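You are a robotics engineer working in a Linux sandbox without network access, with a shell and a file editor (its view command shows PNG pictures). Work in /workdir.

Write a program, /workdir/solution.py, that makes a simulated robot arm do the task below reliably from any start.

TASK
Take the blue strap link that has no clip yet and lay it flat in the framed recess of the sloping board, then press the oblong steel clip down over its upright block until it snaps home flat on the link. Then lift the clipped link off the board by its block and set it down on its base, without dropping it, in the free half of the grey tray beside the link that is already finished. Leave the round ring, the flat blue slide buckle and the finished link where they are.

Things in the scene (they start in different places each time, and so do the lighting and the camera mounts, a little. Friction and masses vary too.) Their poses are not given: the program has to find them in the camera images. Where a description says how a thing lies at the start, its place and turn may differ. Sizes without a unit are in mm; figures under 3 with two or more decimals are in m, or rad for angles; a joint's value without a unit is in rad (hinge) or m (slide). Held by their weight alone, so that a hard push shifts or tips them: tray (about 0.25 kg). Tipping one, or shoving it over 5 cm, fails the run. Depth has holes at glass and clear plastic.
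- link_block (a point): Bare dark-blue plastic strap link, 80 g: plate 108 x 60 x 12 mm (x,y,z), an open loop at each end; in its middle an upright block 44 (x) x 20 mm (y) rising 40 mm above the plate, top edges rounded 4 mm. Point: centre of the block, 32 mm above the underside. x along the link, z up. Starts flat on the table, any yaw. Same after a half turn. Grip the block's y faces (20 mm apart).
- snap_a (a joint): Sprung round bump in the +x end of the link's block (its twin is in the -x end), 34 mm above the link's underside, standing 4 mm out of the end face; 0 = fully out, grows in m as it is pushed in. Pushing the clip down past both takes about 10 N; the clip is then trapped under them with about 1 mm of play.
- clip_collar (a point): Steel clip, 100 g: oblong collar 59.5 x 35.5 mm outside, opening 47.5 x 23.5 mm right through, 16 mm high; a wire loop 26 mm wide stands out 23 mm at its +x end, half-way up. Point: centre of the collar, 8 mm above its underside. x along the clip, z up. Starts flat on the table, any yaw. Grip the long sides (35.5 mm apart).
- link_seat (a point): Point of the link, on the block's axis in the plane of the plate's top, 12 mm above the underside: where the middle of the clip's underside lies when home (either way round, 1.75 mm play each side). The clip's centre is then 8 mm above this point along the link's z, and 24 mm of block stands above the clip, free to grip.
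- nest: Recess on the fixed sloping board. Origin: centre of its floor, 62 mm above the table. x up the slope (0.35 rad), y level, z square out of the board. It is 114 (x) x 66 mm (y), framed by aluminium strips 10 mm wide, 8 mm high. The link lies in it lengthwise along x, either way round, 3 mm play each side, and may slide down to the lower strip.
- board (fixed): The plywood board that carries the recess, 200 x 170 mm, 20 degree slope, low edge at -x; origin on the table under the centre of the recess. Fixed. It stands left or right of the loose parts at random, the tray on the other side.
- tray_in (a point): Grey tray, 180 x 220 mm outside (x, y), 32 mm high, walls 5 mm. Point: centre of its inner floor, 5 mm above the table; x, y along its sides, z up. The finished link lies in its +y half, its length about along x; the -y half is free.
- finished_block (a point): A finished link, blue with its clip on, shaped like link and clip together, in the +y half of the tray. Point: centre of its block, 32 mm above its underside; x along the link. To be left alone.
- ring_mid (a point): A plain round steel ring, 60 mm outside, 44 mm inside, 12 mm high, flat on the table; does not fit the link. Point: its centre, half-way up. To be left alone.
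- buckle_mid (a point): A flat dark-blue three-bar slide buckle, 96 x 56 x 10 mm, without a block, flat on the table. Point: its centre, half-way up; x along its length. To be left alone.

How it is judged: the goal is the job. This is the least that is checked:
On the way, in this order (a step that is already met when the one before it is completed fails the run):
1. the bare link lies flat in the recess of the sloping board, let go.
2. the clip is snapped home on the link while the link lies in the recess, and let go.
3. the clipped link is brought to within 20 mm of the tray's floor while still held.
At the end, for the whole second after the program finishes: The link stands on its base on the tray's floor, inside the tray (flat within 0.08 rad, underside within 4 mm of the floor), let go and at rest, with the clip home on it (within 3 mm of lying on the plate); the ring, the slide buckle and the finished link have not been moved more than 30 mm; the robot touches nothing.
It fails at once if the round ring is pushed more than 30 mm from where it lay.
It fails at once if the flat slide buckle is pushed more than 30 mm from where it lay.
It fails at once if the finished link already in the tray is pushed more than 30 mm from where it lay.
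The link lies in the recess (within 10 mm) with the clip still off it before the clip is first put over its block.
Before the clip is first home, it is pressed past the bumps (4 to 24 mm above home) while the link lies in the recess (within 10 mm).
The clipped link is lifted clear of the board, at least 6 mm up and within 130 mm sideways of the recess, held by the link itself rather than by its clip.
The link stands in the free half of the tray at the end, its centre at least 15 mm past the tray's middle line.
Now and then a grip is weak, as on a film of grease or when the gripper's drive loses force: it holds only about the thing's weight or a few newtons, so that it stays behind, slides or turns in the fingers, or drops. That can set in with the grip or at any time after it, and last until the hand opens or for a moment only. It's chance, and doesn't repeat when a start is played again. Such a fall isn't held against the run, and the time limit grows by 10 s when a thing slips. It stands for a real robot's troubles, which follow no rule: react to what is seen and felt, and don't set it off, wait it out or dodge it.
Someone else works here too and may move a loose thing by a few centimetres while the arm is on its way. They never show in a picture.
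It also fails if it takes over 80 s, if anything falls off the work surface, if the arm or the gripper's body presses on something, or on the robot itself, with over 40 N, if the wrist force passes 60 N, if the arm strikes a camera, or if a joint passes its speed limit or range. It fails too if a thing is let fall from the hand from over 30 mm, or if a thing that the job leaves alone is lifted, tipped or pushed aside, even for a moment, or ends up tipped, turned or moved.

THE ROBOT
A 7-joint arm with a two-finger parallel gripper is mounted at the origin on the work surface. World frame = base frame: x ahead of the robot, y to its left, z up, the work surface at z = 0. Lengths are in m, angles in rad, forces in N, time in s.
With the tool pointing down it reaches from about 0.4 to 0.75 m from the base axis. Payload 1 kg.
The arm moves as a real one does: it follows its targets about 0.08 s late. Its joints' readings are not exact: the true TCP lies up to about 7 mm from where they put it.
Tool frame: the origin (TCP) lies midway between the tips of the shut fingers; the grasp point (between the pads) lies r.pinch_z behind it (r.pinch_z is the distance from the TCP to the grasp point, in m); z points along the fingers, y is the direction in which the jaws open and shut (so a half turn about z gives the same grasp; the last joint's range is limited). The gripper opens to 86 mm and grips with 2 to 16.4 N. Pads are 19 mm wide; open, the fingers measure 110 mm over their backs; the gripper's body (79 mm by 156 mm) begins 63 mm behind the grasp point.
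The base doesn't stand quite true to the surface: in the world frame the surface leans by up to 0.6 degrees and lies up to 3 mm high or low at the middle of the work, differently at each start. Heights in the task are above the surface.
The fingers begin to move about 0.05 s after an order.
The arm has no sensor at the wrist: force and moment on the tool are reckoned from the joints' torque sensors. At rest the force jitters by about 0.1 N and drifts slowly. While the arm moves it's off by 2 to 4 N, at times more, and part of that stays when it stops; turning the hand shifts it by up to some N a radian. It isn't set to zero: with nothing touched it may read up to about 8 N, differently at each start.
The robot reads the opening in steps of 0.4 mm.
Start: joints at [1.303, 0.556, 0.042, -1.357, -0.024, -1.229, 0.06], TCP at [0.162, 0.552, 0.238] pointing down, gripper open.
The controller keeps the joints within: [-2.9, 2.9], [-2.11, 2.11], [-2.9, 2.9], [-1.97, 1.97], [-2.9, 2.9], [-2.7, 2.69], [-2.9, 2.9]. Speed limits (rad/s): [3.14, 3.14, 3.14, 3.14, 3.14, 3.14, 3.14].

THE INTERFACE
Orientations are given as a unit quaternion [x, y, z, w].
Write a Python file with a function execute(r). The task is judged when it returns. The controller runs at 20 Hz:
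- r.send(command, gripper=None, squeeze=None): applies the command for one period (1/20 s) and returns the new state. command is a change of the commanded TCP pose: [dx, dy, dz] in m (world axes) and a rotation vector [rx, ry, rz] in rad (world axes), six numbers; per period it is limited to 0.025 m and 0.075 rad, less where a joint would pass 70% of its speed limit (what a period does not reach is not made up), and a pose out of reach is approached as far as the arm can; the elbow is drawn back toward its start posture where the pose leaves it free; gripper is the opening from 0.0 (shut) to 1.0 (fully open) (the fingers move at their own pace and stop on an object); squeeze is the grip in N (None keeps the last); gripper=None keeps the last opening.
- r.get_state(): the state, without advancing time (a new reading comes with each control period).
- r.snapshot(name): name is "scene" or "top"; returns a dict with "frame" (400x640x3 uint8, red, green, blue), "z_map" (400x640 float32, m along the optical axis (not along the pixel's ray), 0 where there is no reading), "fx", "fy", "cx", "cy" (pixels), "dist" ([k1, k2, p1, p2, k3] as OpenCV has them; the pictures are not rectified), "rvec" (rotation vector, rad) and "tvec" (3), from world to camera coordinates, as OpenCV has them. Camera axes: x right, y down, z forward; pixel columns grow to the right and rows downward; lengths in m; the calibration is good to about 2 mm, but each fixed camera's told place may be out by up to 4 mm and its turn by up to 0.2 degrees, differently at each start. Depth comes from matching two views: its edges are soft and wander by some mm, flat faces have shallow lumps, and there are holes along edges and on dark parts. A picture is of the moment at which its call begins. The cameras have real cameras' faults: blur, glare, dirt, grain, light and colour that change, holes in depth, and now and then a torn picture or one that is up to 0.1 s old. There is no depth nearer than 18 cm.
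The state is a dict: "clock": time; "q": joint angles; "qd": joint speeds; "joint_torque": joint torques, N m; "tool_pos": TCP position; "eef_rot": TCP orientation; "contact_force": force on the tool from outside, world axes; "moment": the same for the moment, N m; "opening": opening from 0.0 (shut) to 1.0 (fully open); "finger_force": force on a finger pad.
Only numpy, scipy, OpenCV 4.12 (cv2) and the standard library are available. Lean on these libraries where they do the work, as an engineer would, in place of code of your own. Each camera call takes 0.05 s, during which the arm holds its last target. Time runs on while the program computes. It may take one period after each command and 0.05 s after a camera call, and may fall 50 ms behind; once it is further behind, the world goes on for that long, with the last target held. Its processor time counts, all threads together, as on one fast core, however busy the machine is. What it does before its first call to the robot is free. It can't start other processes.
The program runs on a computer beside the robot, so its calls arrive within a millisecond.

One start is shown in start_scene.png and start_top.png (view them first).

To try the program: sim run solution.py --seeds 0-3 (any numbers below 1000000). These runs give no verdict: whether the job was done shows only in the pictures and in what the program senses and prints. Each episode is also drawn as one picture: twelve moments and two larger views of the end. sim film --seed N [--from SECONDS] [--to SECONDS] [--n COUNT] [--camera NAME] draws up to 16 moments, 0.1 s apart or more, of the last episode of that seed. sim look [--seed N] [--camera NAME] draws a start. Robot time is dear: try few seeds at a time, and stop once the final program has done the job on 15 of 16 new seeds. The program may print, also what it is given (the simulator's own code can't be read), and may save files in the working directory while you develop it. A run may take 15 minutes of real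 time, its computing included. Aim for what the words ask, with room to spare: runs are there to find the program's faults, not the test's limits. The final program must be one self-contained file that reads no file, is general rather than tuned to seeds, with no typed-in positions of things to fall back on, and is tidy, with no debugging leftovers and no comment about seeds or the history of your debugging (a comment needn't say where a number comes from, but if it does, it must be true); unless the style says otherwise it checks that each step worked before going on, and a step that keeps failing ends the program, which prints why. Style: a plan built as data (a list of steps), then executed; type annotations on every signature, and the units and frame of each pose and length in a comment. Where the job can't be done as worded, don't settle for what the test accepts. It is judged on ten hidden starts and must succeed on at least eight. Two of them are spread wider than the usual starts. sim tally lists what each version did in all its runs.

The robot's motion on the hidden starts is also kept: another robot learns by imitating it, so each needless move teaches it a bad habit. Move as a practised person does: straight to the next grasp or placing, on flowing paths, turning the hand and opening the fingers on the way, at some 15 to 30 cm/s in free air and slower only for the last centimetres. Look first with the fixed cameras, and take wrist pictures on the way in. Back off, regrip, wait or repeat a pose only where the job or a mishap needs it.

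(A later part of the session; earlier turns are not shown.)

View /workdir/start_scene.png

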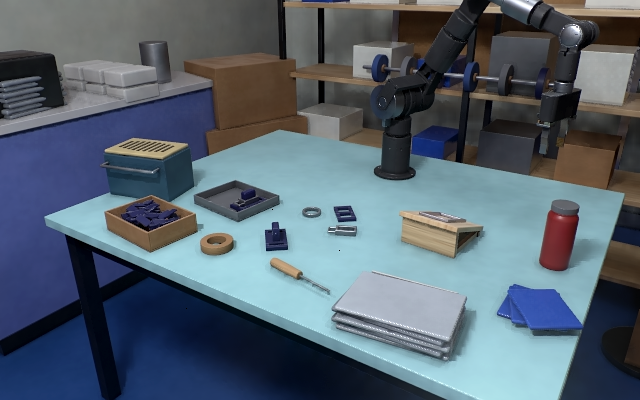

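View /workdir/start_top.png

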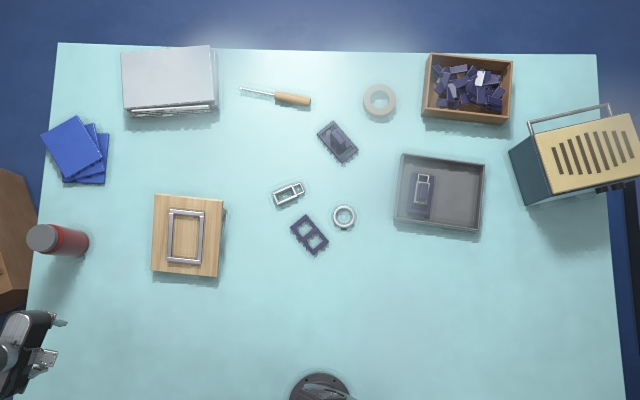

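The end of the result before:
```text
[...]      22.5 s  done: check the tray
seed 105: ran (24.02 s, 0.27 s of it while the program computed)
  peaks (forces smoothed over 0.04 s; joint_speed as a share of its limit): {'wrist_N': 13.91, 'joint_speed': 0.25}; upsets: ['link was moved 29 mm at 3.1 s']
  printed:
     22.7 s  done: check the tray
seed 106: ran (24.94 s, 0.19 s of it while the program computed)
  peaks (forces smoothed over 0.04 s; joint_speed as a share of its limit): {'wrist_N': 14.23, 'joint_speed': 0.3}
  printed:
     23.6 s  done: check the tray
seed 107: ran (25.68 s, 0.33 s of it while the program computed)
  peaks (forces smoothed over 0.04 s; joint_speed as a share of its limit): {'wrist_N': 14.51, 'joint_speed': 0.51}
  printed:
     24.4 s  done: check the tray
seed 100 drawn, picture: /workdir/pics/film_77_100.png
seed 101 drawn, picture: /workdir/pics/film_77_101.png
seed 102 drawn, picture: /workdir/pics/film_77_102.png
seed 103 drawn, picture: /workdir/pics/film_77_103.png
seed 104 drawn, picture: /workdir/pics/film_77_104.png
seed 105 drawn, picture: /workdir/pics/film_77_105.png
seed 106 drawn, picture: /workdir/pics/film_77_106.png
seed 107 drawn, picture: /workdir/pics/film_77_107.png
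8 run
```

```bash
cd /workdir && cat > dev/ends.py <<'E'
import cv2,sys,numpy as np
ims=[]
for f in sys.argv[1:]:
    im=cv2.imread(f); im=im[675:]; a=np.hstack([im[40:340,:600],im[110:410,600:]]); cv2.putText(a,f[-7:-4],(5,20),0,.7,(0,255,255),2); ims.append(a)
cv2.imwrite('/workdir/pics/ends.png',np.vstack(ims))
E
python3 dev/ends.py pics/film_77_10[0-3].png; cp pics/ends.png pics/ends_a.png; python3 dev/ends.py pics/film_77_10[4-7].png; grep -A14 'seed 104:' final1.txt; sim film --seed 104 --from 14.4 --to 19 --n 12
```

View /workdir/pics/ends_a.png

View /workdir/pics/ends.png

```text
seed 104: ran (23.84 s, 0.19 s of it while the program computed)
  peaks (forces smoothed over 0.04 s; joint_speed as a share of its limit): {'wrist_N': 13.28, 'joint_speed': 0.49}
  printed:
      0.4 s  done: survey the table
      4.0 s  done: grasp the link
      7.1 s  done: lay the link in the recess
      9.8 s  done: grasp the clip
     14.2 s  done: press the clip home
     14.9 s  done: grasp the clipped link
     15.2 s  could not set it down in the tray: the clipped link slipped out of the fingers
     17.4 s  done: grasp the clipped link
     21.7 s  done: set it down in the tray
     22.5 s  done: withdraw
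     22.5 s  done: check the tray
seed 105: ran (24.02 s, 0.27 s of it while the program computed)
picture: /workdir/pics/part_7_104.png
```

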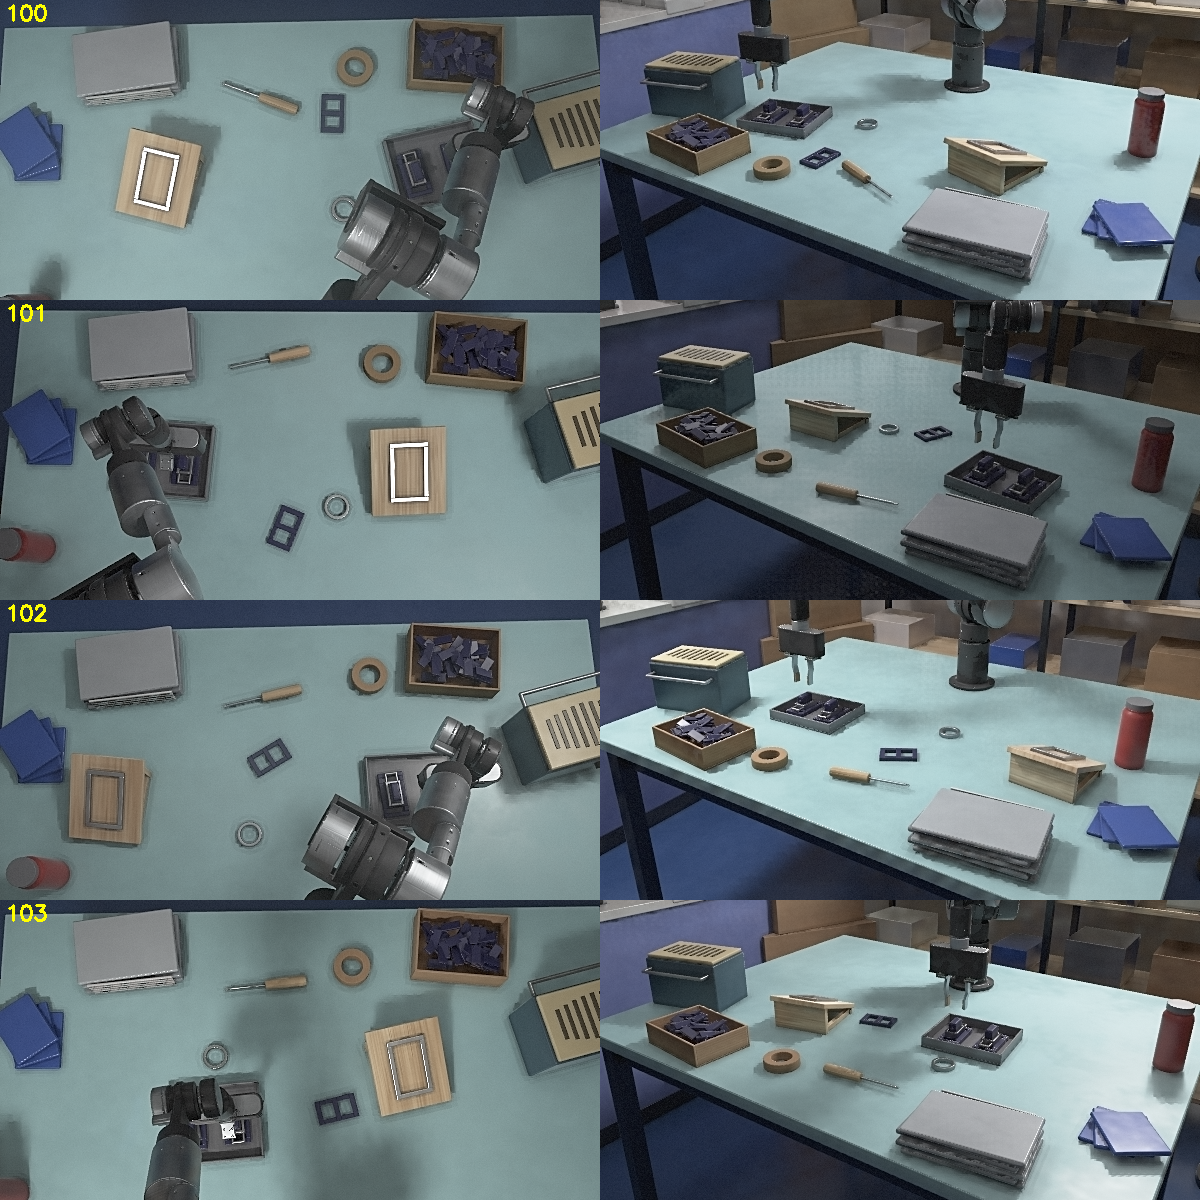

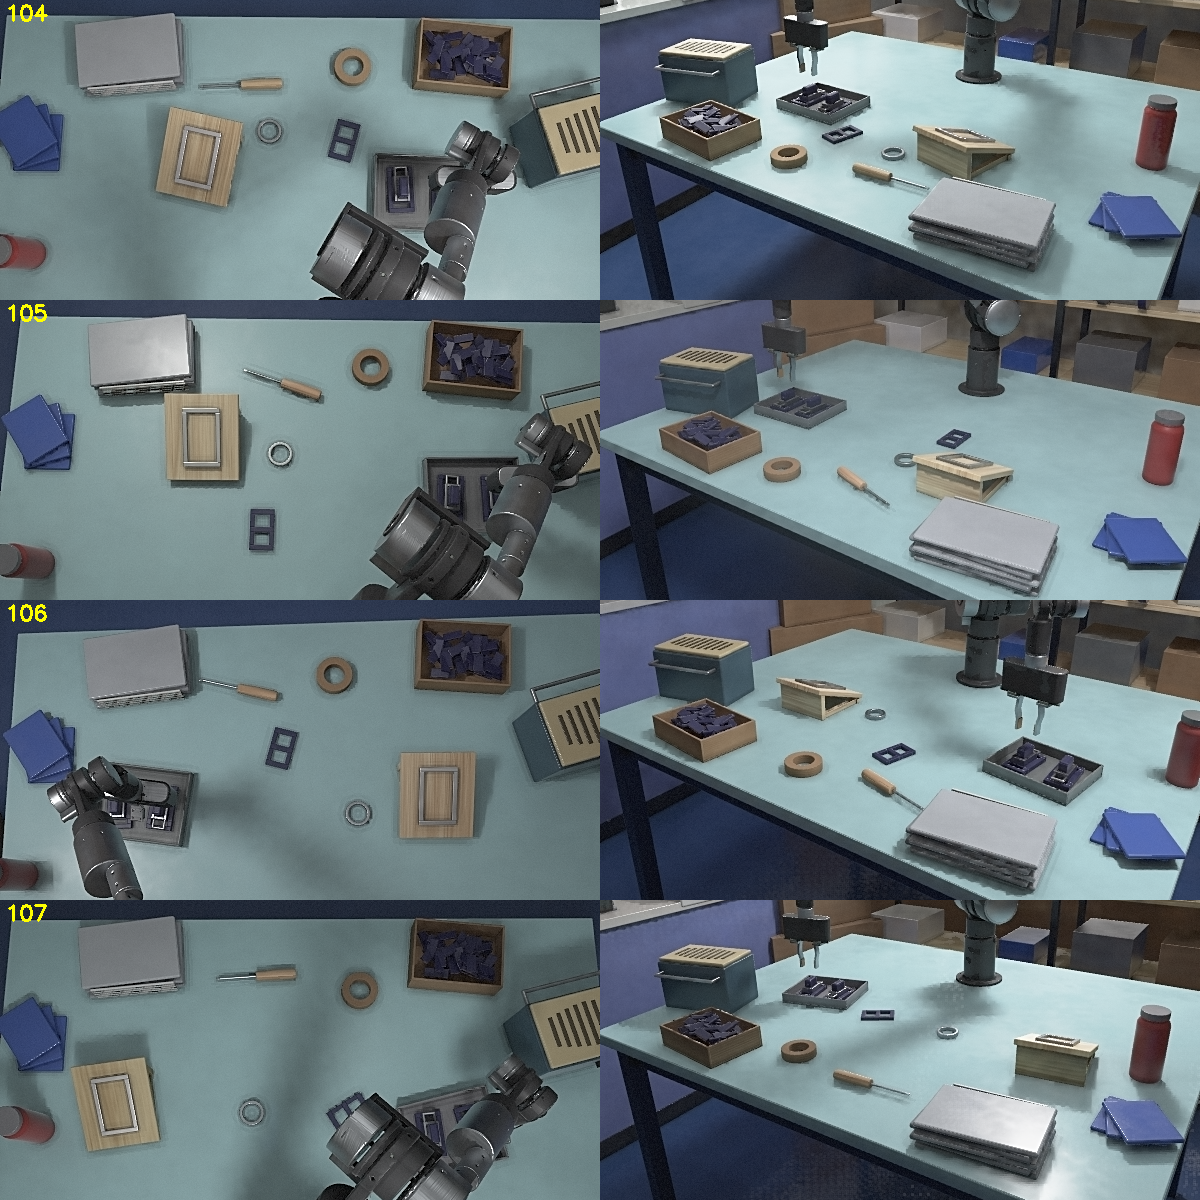

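```bash
cd /workdir && sim run solution.py --seeds 108-115 | tee final2.txt | grep -v -e 'done: [sgplw]' -e printed | sed 's/(forces smoothed.*limit)//'; cat final1.txt final2.txt | awk '/^seed.*ran/{if(s)print s; s=$2; p=0} / s  (done|could)/{s=s sprintf(" %s%.1f",($3=="could"?"!":""),$1-p); p=$1} END{print s}'; sim tally | tail -8
```

```text
seed 108: ran (24.55 s, 0.25 s of it while the program computed)
  peaks : {'wrist_N': 14.18, 'joint_speed': 0.45}; upsets: ['link was moved 27 mm at 1.9 s']
     23.2 s  done: check the tray
seed 109: ran (24.81 s, 0.21 s of it while the program computed)
  peaks : {'wrist_N': 12.98, 'joint_speed': 0.32}
     23.5 s  done: check the tray
seed 110: ran (24.89 s, 0.24 s of it while the program computed)
  peaks : {'wrist_N': 16.39, 'joint_speed': 0.28}
     23.6 s  done: check the tray
seed 111: ran (25.69 s, 0.29 s of it while the program computed)
  peaks : {'wrist_N': 15.27, 'joint_speed': 0.37}
     24.4 s  done: check the tray
seed 112: ran (25.22 s, 0.23 s of it while the program computed)
  peaks : {'wrist_N': 13.36, 'joint_speed': 0.5}
     23.9 s  done: check the tray
seed 113: ran (25.57 s, 0.23 s of it while the program computed)
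  peaks : {'wrist_N': 17.39, 'joint_speed': 0.39}
     24.3 s  done: check the tray
seed 114: ran (22.92 s, 0.23 s of it while the program computed)
  peaks : {'wrist_N': 15.34, 'joint_speed': 0.44}
     21.6 s  done: check the tray
seed 115: ran (25.34 s, 0.24 s of it while the program computed)
  peaks : {'wrist_N': 16.67, 'joint_speed': 0.36}
     24.0 s  done: check the tray
seed 108 drawn, picture: /workdir/pics/film_85_108.png
seed 109 drawn, picture: /workdir/pics/film_85_109.png
seed 110 drawn, picture: /workdir/pics/film_85_110.png
seed 111 drawn, picture: /workdir/pics/film_85_111.png
seed 112 drawn, picture: /workdir/pics/film_85_112.png
seed 113 drawn, picture: /workdir/pics/film_85_113.png
seed 114 drawn, picture: /workdir/pics/film_85_114.png
seed 115 drawn, picture: /workdir/pics/film_85_115.png
8 run
100: 0.4 3.5 3.3 3.0 4.8 0.7 4.8 0.7 0.1
101: 0.4 3.6 3.8 2.5 4.3 0.7 4.2 0.8 0.0
102: 0.4 4.0 4.2 3.6 5.1 0.7 5.4 0.7 0.1
103: 0.4 4.5 3.5 2.6 4.4 0.7 4.0 0.8 0.0
104: 0.4 3.6 3.1 2.7 4.4 0.7 !0.3 2.2 4.3 0.8 0.0
105: 0.5 4.5 3.5 3.2 5.0 0.7 4.5 0.8 0.0
106: 0.4 4.3 3.8 3.4 5.4 0.7 4.8 0.8 0.0
107: 0.5 4.2 4.4 3.0 4.9 0.7 5.9 0.7 0.1
108: 0.4 3.4 3.2 3.7 5.4 0.7 5.6 0.8 0.0
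109: 0.5 3.7 4.5 3.7 5.6 0.7 4.0 0.8 0.0
110: 0.5 3.5 4.6 3.1 5.2 0.7 5.2 0.7 0.1
111: 0.4 4.4 4.0 3.8 5.4 0.7 4.9 0.7 0.1
112: 0.5 4.2 4.4 3.0 4.7 0.8 5.5 0.8 0.0
113: 0.5 4.7 4.2 2.9 5.2 0.8 5.2 0.7 0.1
114: 0.5 3.6 4.3 2.3 4.4 0.7 5.0 0.8 0.0
115: 0.5 4.2 4.2 3.1 5.5 0.7 5.0 0.8 0.0
version 9, dev/run.py: 8 runs, on seeds 5-12; peak wrist force 18 N, highest fall 1 mm, largest shift of a thing to be left alone 0 mm
version 10, dev/run2.py: 8 runs, on seeds 5-12; peak wrist force 14 N, highest fall 0 mm, largest shift of a thing to be left alone 0 mm
version 11, dev/run2.py: 4 runs, on seeds 5-8; peak wrist force 44 N, highest fall 75 mm, largest shift of a thing to be left alone 2 mm
version 12, dev/run2.py: 4 runs, on seeds 5-8; peak wrist force 31 N, highest fall 78 mm, largest shift of a thing to be left alone 12 mm
version 13, dev/run.py: 8 runs, on seeds 6,12-18; peak wrist force 16 N, highest fall 1 mm, largest shift of a thing to be left alone 0 mm
version 14, dev/run.py: 8 runs, on seeds 202,214,219,229-230,234,239,243; peak wrist force 18 N, highest fall 2 mm, largest shift of a thing to be left alone 0 mm
version 15, dev/run2.py: 4 runs, on seeds 6-8,12; peak wrist force 18 N, highest fall 29 mm, largest shift of a thing to be left alone 0 mm
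version 16, solution.py as it stands: 16 runs, on seeds 100-115; peak wrist force 17 N, highest fall 2 mm, largest shift of a thing to be left alone 0 mm
```

```bash
cd /workdir && python3 dev/ends.py pics/film_85_10[89].png pics/film_85_11[01].png; cp pics/ends.png pics/ends_a.png; python3 dev/ends.py pics/film_85_11[2-5].png; grep -n -i -E 'seed|debug|TODO|pickle|open\(' solution.py; sed -n 1,32p solution.py
```

View /workdir/pics/ends_a.png

View /workdir/pics/ends.png

```text
627:    def open(self, gap: float) -> None:
1072:            self.arm.open(60 * MM)
1084:        self.arm.open(gap)
1232:            arm.open(50 * MM)
"""Lay a strap link in the sloping recess, snap its clip on, and stand it in the tray.

PLAN, at the end of the file, lists the steps and `execute` carries them out. A step that does
not work raises a Setback, which names the step to go back to.

Things are found roughly in a height map made from the top camera's depth, then exactly by fitting
the edges of their shapes to the pictures. The hand and what it holds are measured in the same way
just before each insertion, so the errors of the joints' readings and of the cameras' mounts drop
out. Contacts are made slowly and end on a force.

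Units are m, rad, s and N unless a comment says mm or pixels. The frames:
  world  the robot's base frame, as its joints report it
  seen   the world as the top camera reports it; every pose is in this frame unless said otherwise
  hand   origin at the TCP, x as the tool's x, z from the fingertips towards the wrist
  part   (link, clip, tray) origin in the middle of the underside, axes as the task gives them
  nest   origin in the middle of the recess's floor, x up the slope, z out of the board
"""
from __future__ import annotations

from collections import deque
from dataclasses import dataclass, field
from functools import cache
from typing import Any, Callable, Iterable, Sequence

import cv2
import numpy as np
from scipy import ndimage
from scipy.spatial.transform import Rotation

Array = np.ndarray
Pose = np.ndarray  # 4 x 4 rigid transform, translation in m
MM = 0.001
```

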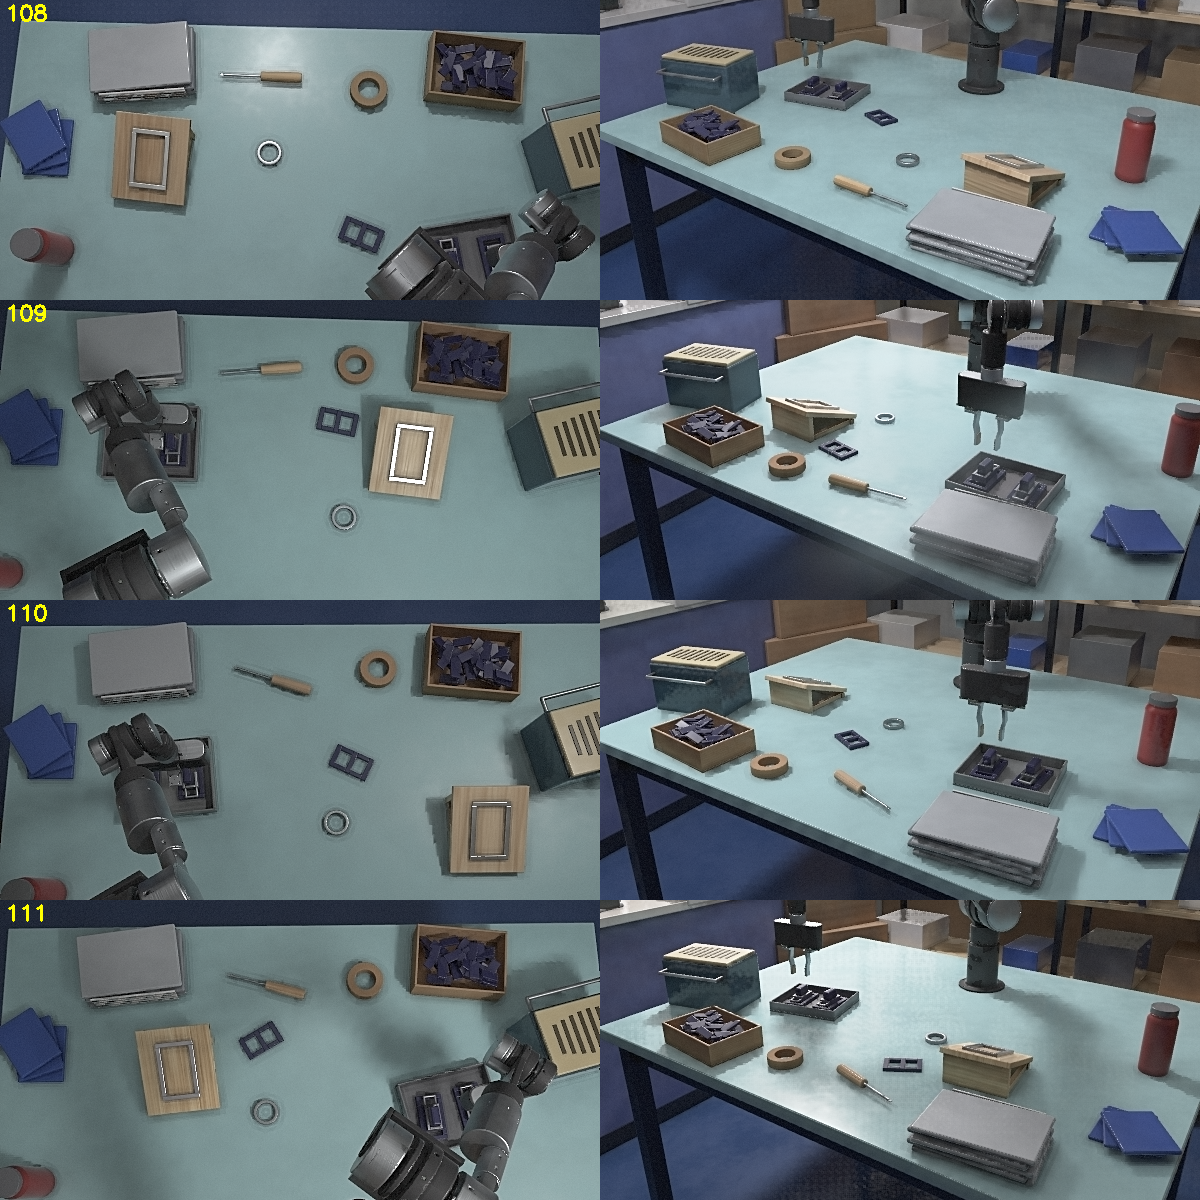

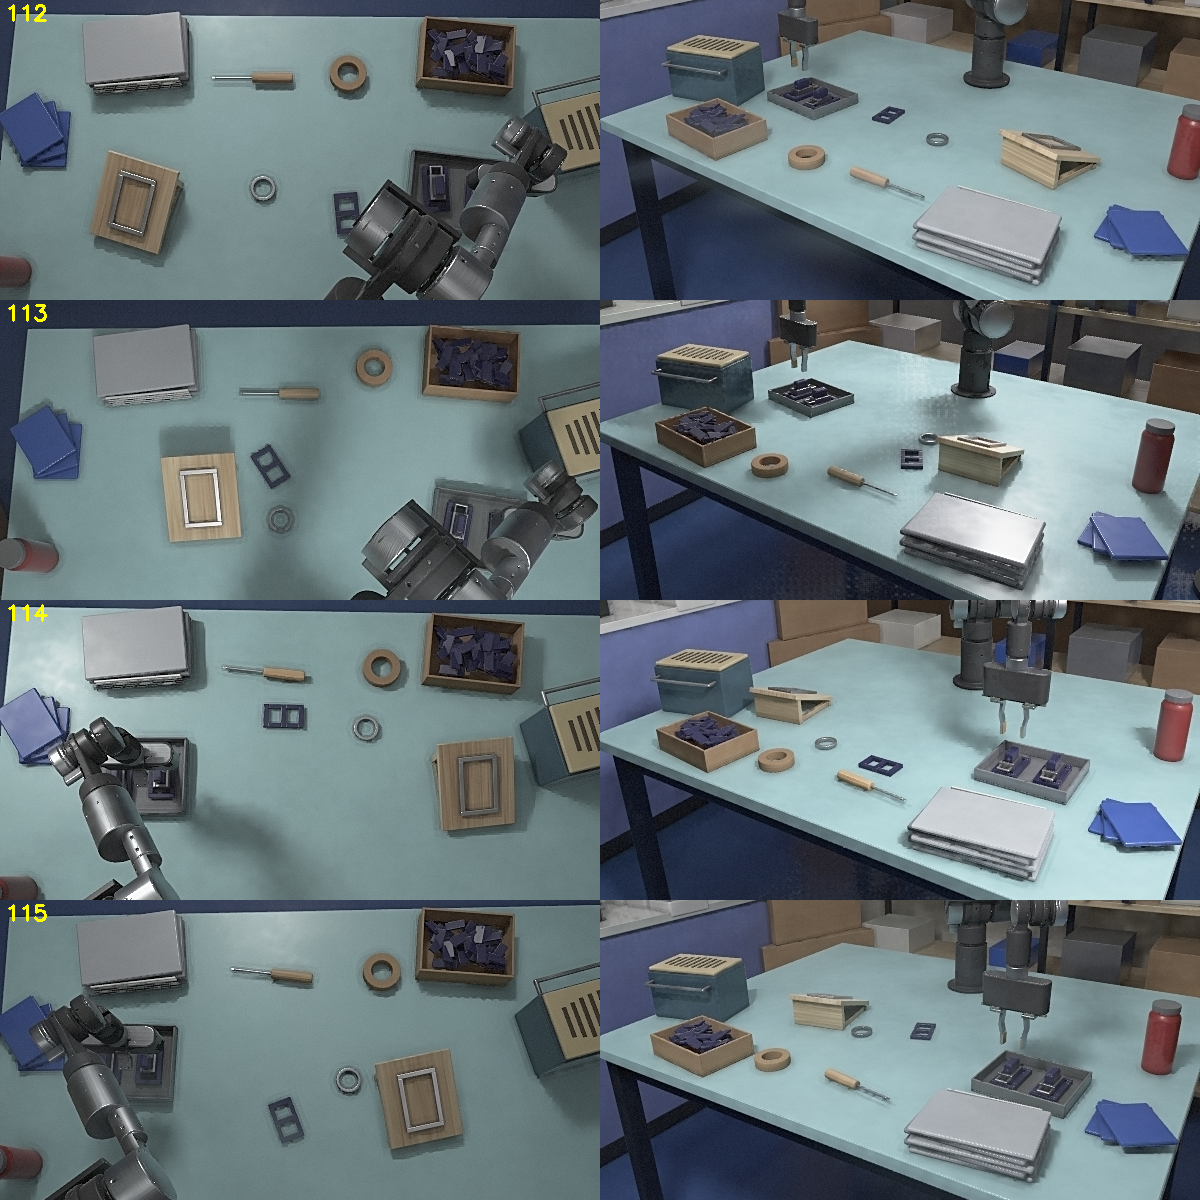

